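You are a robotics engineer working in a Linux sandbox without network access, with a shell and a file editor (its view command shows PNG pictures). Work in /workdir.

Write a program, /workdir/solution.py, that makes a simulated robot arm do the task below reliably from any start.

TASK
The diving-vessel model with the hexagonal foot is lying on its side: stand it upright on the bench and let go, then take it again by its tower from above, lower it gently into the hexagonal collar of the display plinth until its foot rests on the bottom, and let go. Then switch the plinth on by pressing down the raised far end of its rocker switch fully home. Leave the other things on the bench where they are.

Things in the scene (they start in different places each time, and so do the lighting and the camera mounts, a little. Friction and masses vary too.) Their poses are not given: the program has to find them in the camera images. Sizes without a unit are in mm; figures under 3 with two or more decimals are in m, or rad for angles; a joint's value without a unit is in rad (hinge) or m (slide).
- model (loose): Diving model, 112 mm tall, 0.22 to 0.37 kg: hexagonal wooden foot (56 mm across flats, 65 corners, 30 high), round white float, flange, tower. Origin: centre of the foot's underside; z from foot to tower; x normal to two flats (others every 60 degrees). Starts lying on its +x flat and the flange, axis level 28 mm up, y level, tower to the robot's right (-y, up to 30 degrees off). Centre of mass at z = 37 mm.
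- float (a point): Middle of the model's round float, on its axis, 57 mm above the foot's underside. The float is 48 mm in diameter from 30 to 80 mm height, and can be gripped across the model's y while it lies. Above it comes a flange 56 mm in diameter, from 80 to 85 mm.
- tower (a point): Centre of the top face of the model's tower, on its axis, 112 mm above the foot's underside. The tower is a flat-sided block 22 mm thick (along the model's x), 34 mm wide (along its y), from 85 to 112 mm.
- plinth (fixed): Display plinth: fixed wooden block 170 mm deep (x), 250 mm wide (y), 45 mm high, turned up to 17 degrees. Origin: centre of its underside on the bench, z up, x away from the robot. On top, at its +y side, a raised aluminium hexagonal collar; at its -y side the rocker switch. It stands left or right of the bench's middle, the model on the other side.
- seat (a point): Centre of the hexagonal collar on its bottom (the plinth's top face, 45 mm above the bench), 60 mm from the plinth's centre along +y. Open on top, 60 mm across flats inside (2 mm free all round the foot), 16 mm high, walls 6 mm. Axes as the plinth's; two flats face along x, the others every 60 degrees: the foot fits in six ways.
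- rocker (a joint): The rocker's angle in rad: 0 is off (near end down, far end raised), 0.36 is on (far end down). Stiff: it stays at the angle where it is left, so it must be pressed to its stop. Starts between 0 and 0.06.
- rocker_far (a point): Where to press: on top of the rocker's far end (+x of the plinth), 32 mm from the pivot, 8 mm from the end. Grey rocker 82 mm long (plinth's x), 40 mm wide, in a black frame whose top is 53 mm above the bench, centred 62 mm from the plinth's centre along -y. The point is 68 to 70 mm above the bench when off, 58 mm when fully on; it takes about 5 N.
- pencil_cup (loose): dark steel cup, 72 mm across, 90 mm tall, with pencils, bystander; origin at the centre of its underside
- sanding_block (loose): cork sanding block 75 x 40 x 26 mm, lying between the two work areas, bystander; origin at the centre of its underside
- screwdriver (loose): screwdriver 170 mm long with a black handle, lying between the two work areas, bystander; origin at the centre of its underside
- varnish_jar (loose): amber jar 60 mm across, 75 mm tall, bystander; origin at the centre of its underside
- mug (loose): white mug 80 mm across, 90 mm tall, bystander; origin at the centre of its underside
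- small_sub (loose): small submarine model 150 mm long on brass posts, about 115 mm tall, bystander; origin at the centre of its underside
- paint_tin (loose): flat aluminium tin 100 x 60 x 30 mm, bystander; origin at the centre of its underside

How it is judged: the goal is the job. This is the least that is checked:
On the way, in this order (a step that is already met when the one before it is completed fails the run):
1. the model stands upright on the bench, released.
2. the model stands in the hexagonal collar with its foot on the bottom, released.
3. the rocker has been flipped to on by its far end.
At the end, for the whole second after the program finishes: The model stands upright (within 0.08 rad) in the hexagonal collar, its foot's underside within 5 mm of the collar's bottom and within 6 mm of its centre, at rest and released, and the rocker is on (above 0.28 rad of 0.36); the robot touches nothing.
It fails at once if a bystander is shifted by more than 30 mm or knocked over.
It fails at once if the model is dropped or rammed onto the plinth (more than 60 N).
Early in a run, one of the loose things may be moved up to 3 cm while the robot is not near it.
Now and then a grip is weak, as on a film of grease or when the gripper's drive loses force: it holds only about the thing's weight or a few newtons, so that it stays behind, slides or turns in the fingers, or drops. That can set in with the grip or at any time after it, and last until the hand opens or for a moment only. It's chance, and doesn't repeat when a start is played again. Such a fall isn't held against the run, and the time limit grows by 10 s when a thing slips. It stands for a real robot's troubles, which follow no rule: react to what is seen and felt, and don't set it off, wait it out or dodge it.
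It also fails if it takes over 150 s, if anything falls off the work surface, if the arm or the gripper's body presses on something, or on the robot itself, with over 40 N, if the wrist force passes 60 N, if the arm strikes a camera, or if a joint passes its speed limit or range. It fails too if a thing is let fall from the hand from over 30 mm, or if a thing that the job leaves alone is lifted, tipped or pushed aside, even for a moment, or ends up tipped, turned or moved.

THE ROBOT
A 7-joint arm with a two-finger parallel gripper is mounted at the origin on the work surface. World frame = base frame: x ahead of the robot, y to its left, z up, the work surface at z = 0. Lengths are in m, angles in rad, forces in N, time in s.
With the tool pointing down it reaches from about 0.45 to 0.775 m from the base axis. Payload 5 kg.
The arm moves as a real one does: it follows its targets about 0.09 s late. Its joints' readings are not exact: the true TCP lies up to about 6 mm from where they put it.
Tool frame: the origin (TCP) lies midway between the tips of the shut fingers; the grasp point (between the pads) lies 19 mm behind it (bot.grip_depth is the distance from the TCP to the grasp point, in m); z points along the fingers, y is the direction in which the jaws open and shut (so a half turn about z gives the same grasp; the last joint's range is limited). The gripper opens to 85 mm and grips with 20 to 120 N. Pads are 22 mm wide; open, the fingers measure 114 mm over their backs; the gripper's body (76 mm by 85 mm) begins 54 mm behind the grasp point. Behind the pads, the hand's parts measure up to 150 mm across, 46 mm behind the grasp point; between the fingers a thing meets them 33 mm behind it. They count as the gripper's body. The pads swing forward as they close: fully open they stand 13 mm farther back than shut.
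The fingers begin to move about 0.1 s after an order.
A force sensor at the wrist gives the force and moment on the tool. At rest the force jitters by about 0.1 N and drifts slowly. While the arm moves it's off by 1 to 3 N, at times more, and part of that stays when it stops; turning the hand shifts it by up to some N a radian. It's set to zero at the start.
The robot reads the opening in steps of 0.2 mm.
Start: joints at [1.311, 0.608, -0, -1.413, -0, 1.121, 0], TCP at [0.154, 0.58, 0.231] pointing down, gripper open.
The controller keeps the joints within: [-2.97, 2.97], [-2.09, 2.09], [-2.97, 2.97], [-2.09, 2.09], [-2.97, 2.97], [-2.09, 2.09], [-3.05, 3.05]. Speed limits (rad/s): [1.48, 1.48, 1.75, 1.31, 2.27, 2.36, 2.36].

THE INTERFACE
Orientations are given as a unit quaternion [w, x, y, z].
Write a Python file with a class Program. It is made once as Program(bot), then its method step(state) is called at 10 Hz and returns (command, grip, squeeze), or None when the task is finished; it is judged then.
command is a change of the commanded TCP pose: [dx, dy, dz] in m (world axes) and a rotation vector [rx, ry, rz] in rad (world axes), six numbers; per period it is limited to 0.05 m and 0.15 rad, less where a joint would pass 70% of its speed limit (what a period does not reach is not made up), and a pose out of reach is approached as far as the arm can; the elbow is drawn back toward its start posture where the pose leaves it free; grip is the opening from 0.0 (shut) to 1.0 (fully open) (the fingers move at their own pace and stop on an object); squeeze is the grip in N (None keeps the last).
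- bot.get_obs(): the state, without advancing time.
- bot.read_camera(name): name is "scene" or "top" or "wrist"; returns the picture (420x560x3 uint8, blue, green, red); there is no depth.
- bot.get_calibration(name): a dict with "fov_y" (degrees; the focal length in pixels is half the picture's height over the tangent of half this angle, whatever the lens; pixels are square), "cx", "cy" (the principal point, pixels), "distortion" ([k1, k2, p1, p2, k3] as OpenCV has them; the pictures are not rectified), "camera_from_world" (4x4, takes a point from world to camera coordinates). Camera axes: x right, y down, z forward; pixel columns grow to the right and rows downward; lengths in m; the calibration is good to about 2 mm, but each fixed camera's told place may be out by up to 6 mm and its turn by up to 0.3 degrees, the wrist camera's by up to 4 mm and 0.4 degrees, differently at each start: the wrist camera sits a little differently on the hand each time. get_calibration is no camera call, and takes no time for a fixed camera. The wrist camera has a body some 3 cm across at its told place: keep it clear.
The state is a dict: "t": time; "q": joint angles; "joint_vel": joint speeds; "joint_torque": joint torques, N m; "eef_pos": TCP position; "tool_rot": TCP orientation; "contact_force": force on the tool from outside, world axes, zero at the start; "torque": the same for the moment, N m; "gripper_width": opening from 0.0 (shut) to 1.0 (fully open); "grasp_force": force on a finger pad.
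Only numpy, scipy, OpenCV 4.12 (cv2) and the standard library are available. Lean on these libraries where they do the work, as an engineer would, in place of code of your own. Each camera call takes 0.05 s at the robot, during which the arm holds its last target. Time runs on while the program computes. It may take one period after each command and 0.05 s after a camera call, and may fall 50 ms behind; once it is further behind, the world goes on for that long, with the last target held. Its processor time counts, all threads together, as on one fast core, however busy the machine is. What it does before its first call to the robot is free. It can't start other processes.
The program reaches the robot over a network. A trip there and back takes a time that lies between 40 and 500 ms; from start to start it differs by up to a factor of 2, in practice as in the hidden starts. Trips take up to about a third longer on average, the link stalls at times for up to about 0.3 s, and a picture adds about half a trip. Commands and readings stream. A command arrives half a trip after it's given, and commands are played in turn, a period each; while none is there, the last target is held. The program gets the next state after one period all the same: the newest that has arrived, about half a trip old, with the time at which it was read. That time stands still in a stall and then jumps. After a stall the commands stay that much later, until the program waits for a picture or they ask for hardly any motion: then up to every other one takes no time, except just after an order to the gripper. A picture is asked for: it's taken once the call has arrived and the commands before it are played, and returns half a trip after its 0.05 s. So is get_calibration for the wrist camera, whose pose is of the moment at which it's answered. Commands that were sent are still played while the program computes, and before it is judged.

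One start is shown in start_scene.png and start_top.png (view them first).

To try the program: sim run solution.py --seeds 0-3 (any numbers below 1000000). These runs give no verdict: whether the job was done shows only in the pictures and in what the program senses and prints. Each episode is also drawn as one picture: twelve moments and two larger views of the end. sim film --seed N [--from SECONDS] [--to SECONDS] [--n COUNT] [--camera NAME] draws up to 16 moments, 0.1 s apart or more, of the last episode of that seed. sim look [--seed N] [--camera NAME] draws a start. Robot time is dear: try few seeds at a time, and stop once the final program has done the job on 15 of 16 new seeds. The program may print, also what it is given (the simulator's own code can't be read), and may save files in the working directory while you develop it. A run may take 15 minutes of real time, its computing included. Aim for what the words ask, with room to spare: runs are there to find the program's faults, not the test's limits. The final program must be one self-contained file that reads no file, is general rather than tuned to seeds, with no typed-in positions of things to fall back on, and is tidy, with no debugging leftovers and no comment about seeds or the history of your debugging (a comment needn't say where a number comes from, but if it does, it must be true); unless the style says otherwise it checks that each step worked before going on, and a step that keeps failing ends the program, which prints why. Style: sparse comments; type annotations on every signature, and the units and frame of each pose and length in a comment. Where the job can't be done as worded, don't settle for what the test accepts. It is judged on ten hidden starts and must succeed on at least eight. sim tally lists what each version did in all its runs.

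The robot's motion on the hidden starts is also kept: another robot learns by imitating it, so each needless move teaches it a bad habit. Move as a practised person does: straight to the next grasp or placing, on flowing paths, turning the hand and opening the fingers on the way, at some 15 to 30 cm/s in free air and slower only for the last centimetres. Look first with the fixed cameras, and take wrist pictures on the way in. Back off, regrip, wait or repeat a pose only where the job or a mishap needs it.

View /workdir/start_scene.png

View /workdir/start_top.png

```bash
cd /workdir; ls -la; sim --help; sim run --help; sim look --help; sim film --help; nproc; python3 -V
```

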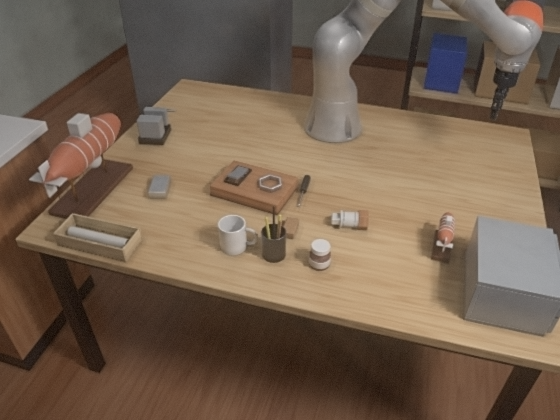

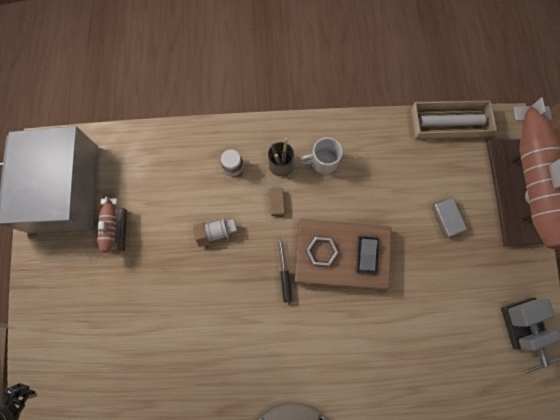

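```text
total 588
drwxr-xr-x  3 agent agent   4096 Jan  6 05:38 .
drwxr-xr-x 23 root  root    4096 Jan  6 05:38 ..
drwxr-xr-x  2 agent agent   4096 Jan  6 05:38 pics
-rw-r--r--  1 agent agent 305205 Jan  1  1970 start_scene.png
-rw-r--r--  1 agent agent 280263 Jan  1  1970 start_top.png
usage: sim [-h] {run,look,film,tally} ...

positional arguments:
  {run,look,film,tally}

options:
  -h, --help            show this help message and exit
usage: sim run [-h] [--seeds SEEDS] [--film] program

positional arguments:
  program

options:
  -h, --help     show this help message and exit
  --seeds SEEDS
  --film
usage: sim look [-h] [--seed SEED] [--camera CAMERA]

options:
  -h, --help       show this help message and exit
  --seed SEED
  --camera CAMERA
usage: sim film [-h] [--seed SEED] [--from START] [--to STOP] [--n N]
                [--camera CAMERA]

options:
  -h, --help       show this help message and exit
  --seed SEED
  --from START
  --to STOP
  --n N
  --camera CAMERA
4
Python 3.13.15
```

```bash
cd /workdir; mkdir -p d; cat > grab.py <<'E'
import numpy as np, cv2, pickle, time, os
class Program:
    def __init__(s,bot):
        s.bot=bot
    def step(s,st):
        b=s.bot
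        d={'st':st,'gd':b.grip_depth}
        for n in ('scene','top','wrist'):
            d[n]=b.read_camera(n); d[n+'_c']=b.get_calibration(n)
            print(n,b.get_obs()['t'])
        k=len(os.listdir('/workdir/d'))
        pickle.dump(d,open(f'/workdir/d/g{k}.pkl','wb'))
        if k==0:
            print(st,b.grip_depth)
            for n in ('scene','top','wrist'): print(d[n+'_c'])
        return None
E
sim run grab.py --seeds 0-7; ls d pics; sim look --seed 1 --camera top; python3 -c "import cv2,scipy;print(cv2.__version__)"; pip list 2>/dev/null
```

```text
seed 0: ran (3.61 s)
  peaks (forces smoothed over 0.04 s; joint_speed as a share of its limit): {'wrist_N': 0.03, 'joint_speed': 0.0}
  printed:
    scene 0.4333
    top 1.1167
    wrist 2.125
seed 1: ran (3.36 s)
  peaks (forces smoothed over 0.04 s; joint_speed as a share of its limit): {'wrist_N': 0.03, 'joint_speed': 0.0}
  printed:
    scene 0.3917
    top 0.9417
    wrist 1.875
seed 2: ran (3.23 s)
  peaks (forces smoothed over 0.04 s; joint_speed as a share of its limit): {'wrist_N': 0.03, 'joint_speed': 0.0}
  printed:
    scene 0.3333
    top 0.85
    wrist 1.7
    {'t': 0.0, 'q': array([ 1.31100266e+00,  6.07801034e-01,  1.44280057e-06, -1.41319927e+00,
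           -1.56440927e-06,  1.12060225e+00,  4.60675373e-07]), 'joint_vel': array([ 0.00197209,  0.00111365,  0.00187115, -0.00244539,  0.00169307,
            0.00111345,  0.00038358]), 'joint_torque': array([-5.55139586e-03, -5.85147728e+01, -5.09658504e-01,  2.38480242e+01,
           -6.40991600e-01,  4.04350761e-03, -9.72218486e-04]), 'eef_pos': array([0.154125  , 0.57985347, 0.23132074]), 'tool_rot': array([ 3.24958723e-06,  7.92742010e-01,  6.09557303e-01, -3.74662572e-06]), 'contact_force': array([0., 0., 0.]), 'torque': array([ 0.00166974,  0.00871114, -0.00474441]), 'grasp_force': 0.0, 'gripper_width': 1.0009953161592504} 0.0187
    {'fov_y': 45.29612869705222, 'cx': 286.25347327143277, 'cy': 207.51420729817826, 'distortion': array([-0.08514119,  0.        ,  0.        ,  0.        ,  0.        ]), 'camera_from_world': array([[-0.26039405,  0.9653415 , -0.01762742,  0.17186175],
           [ 0.62079555,  0.15341642, -0.76881486, -0.34662533],
           [-0.73946455, -0.21113784, -0.63922843,  2.08215331],
           [ 0.        ,  0.        ,  0.        ,  1.        ]])}
    {'fov_y': 51.5028913652441, 'cx': 282.3566868124413, 'cy': 204.727450233734, 'distortion': array([-0.1414427,  0.       ,  0.       ,  0.       ,  0.       ]), 'camera_from_world': array([[-0.09968664, -0.99501568,  0.0025232 ,  0.05415221],
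           [-0.9701998 ,  0.09663697, -0.22220179,  0.62964901],
           [ 0.22085043, -0.02459856, -0.97499743,  1.09975448],
           [ 0.        ,  0.        ,  0.        ,  1.        ]])}
    {'fov_y': 48.56227764932328, 'cx': 283.63584795611723, 'cy': 209.48466335299568, 'distortion': array([-0.10683856,  0.        ,  0.        ,  0.        ,  0.        ]), 'camera_from_world': array([[ 9.66655242e-01, -2.56081285e-01,  1.35321645e-04,
            -1.89513936e-02],
           [-2.42271467e-01, -9.14354519e-01,  3.24438515e-01,
             5.24710114e-01],
           [-8.29588999e-02, -3.13652976e-01, -9.45906777e-01,
             5.75939331e-01],
           [ 0.00000000e+00,  0.00000000e+00,  0.00000000e+00,
             1.00000000e+00]])}
seed 3: ran (3.68 s)
  peaks (forces smoothed over 0.04 s; joint_speed as a share of its limit): {'wrist_N': 0.03, 'joint_speed': 0.0}
  printed:
    scene 0.4583
    top 1.0833
    wrist 2.1917
seed 4: ran (4.73 s)
  peaks (forces smoothed over 0.04 s; joint_speed as a share of its limit): {'wrist_N': 0.04, 'joint_speed': 0.0}
  printed:
    scene 0.575
    top 1.65
    wrist 3.1833
seed 5: ran (3.98 s)
  peaks (forces smoothed over 0.04 s; joint_speed as a share of its limit): {'wrist_N': 0.03, 'joint_speed': 0.0}
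  printed:
    scene 0.55
    top 1.275
    wrist 2.45
seed 6: ran (4.4 s)
  peaks (forces smoothed over 0.04 s; joint_speed as a share of its limit): {'wrist_N': 0.04, 'joint_speed': 0.0}
  printed:
    scene 0.5167
    top 1.45
    wrist 2.825
seed 7: ran (3.19 s)
  peaks (forces smoothed over 0.04 s; joint_speed as a share of its limit): {'wrist_N': 0.03, 'joint_speed': 0.0}
  printed:
    scene 0.4417
    top 0.9
    wrist 1.7083
8 run
d:
g0.pkl
g1.pkl
g2.pkl
g3.pkl
g4.pkl
g5.pkl
g6.pkl
g7.pkl

pics:
picture: /workdir/pics/look_1.png
4.12.0
```

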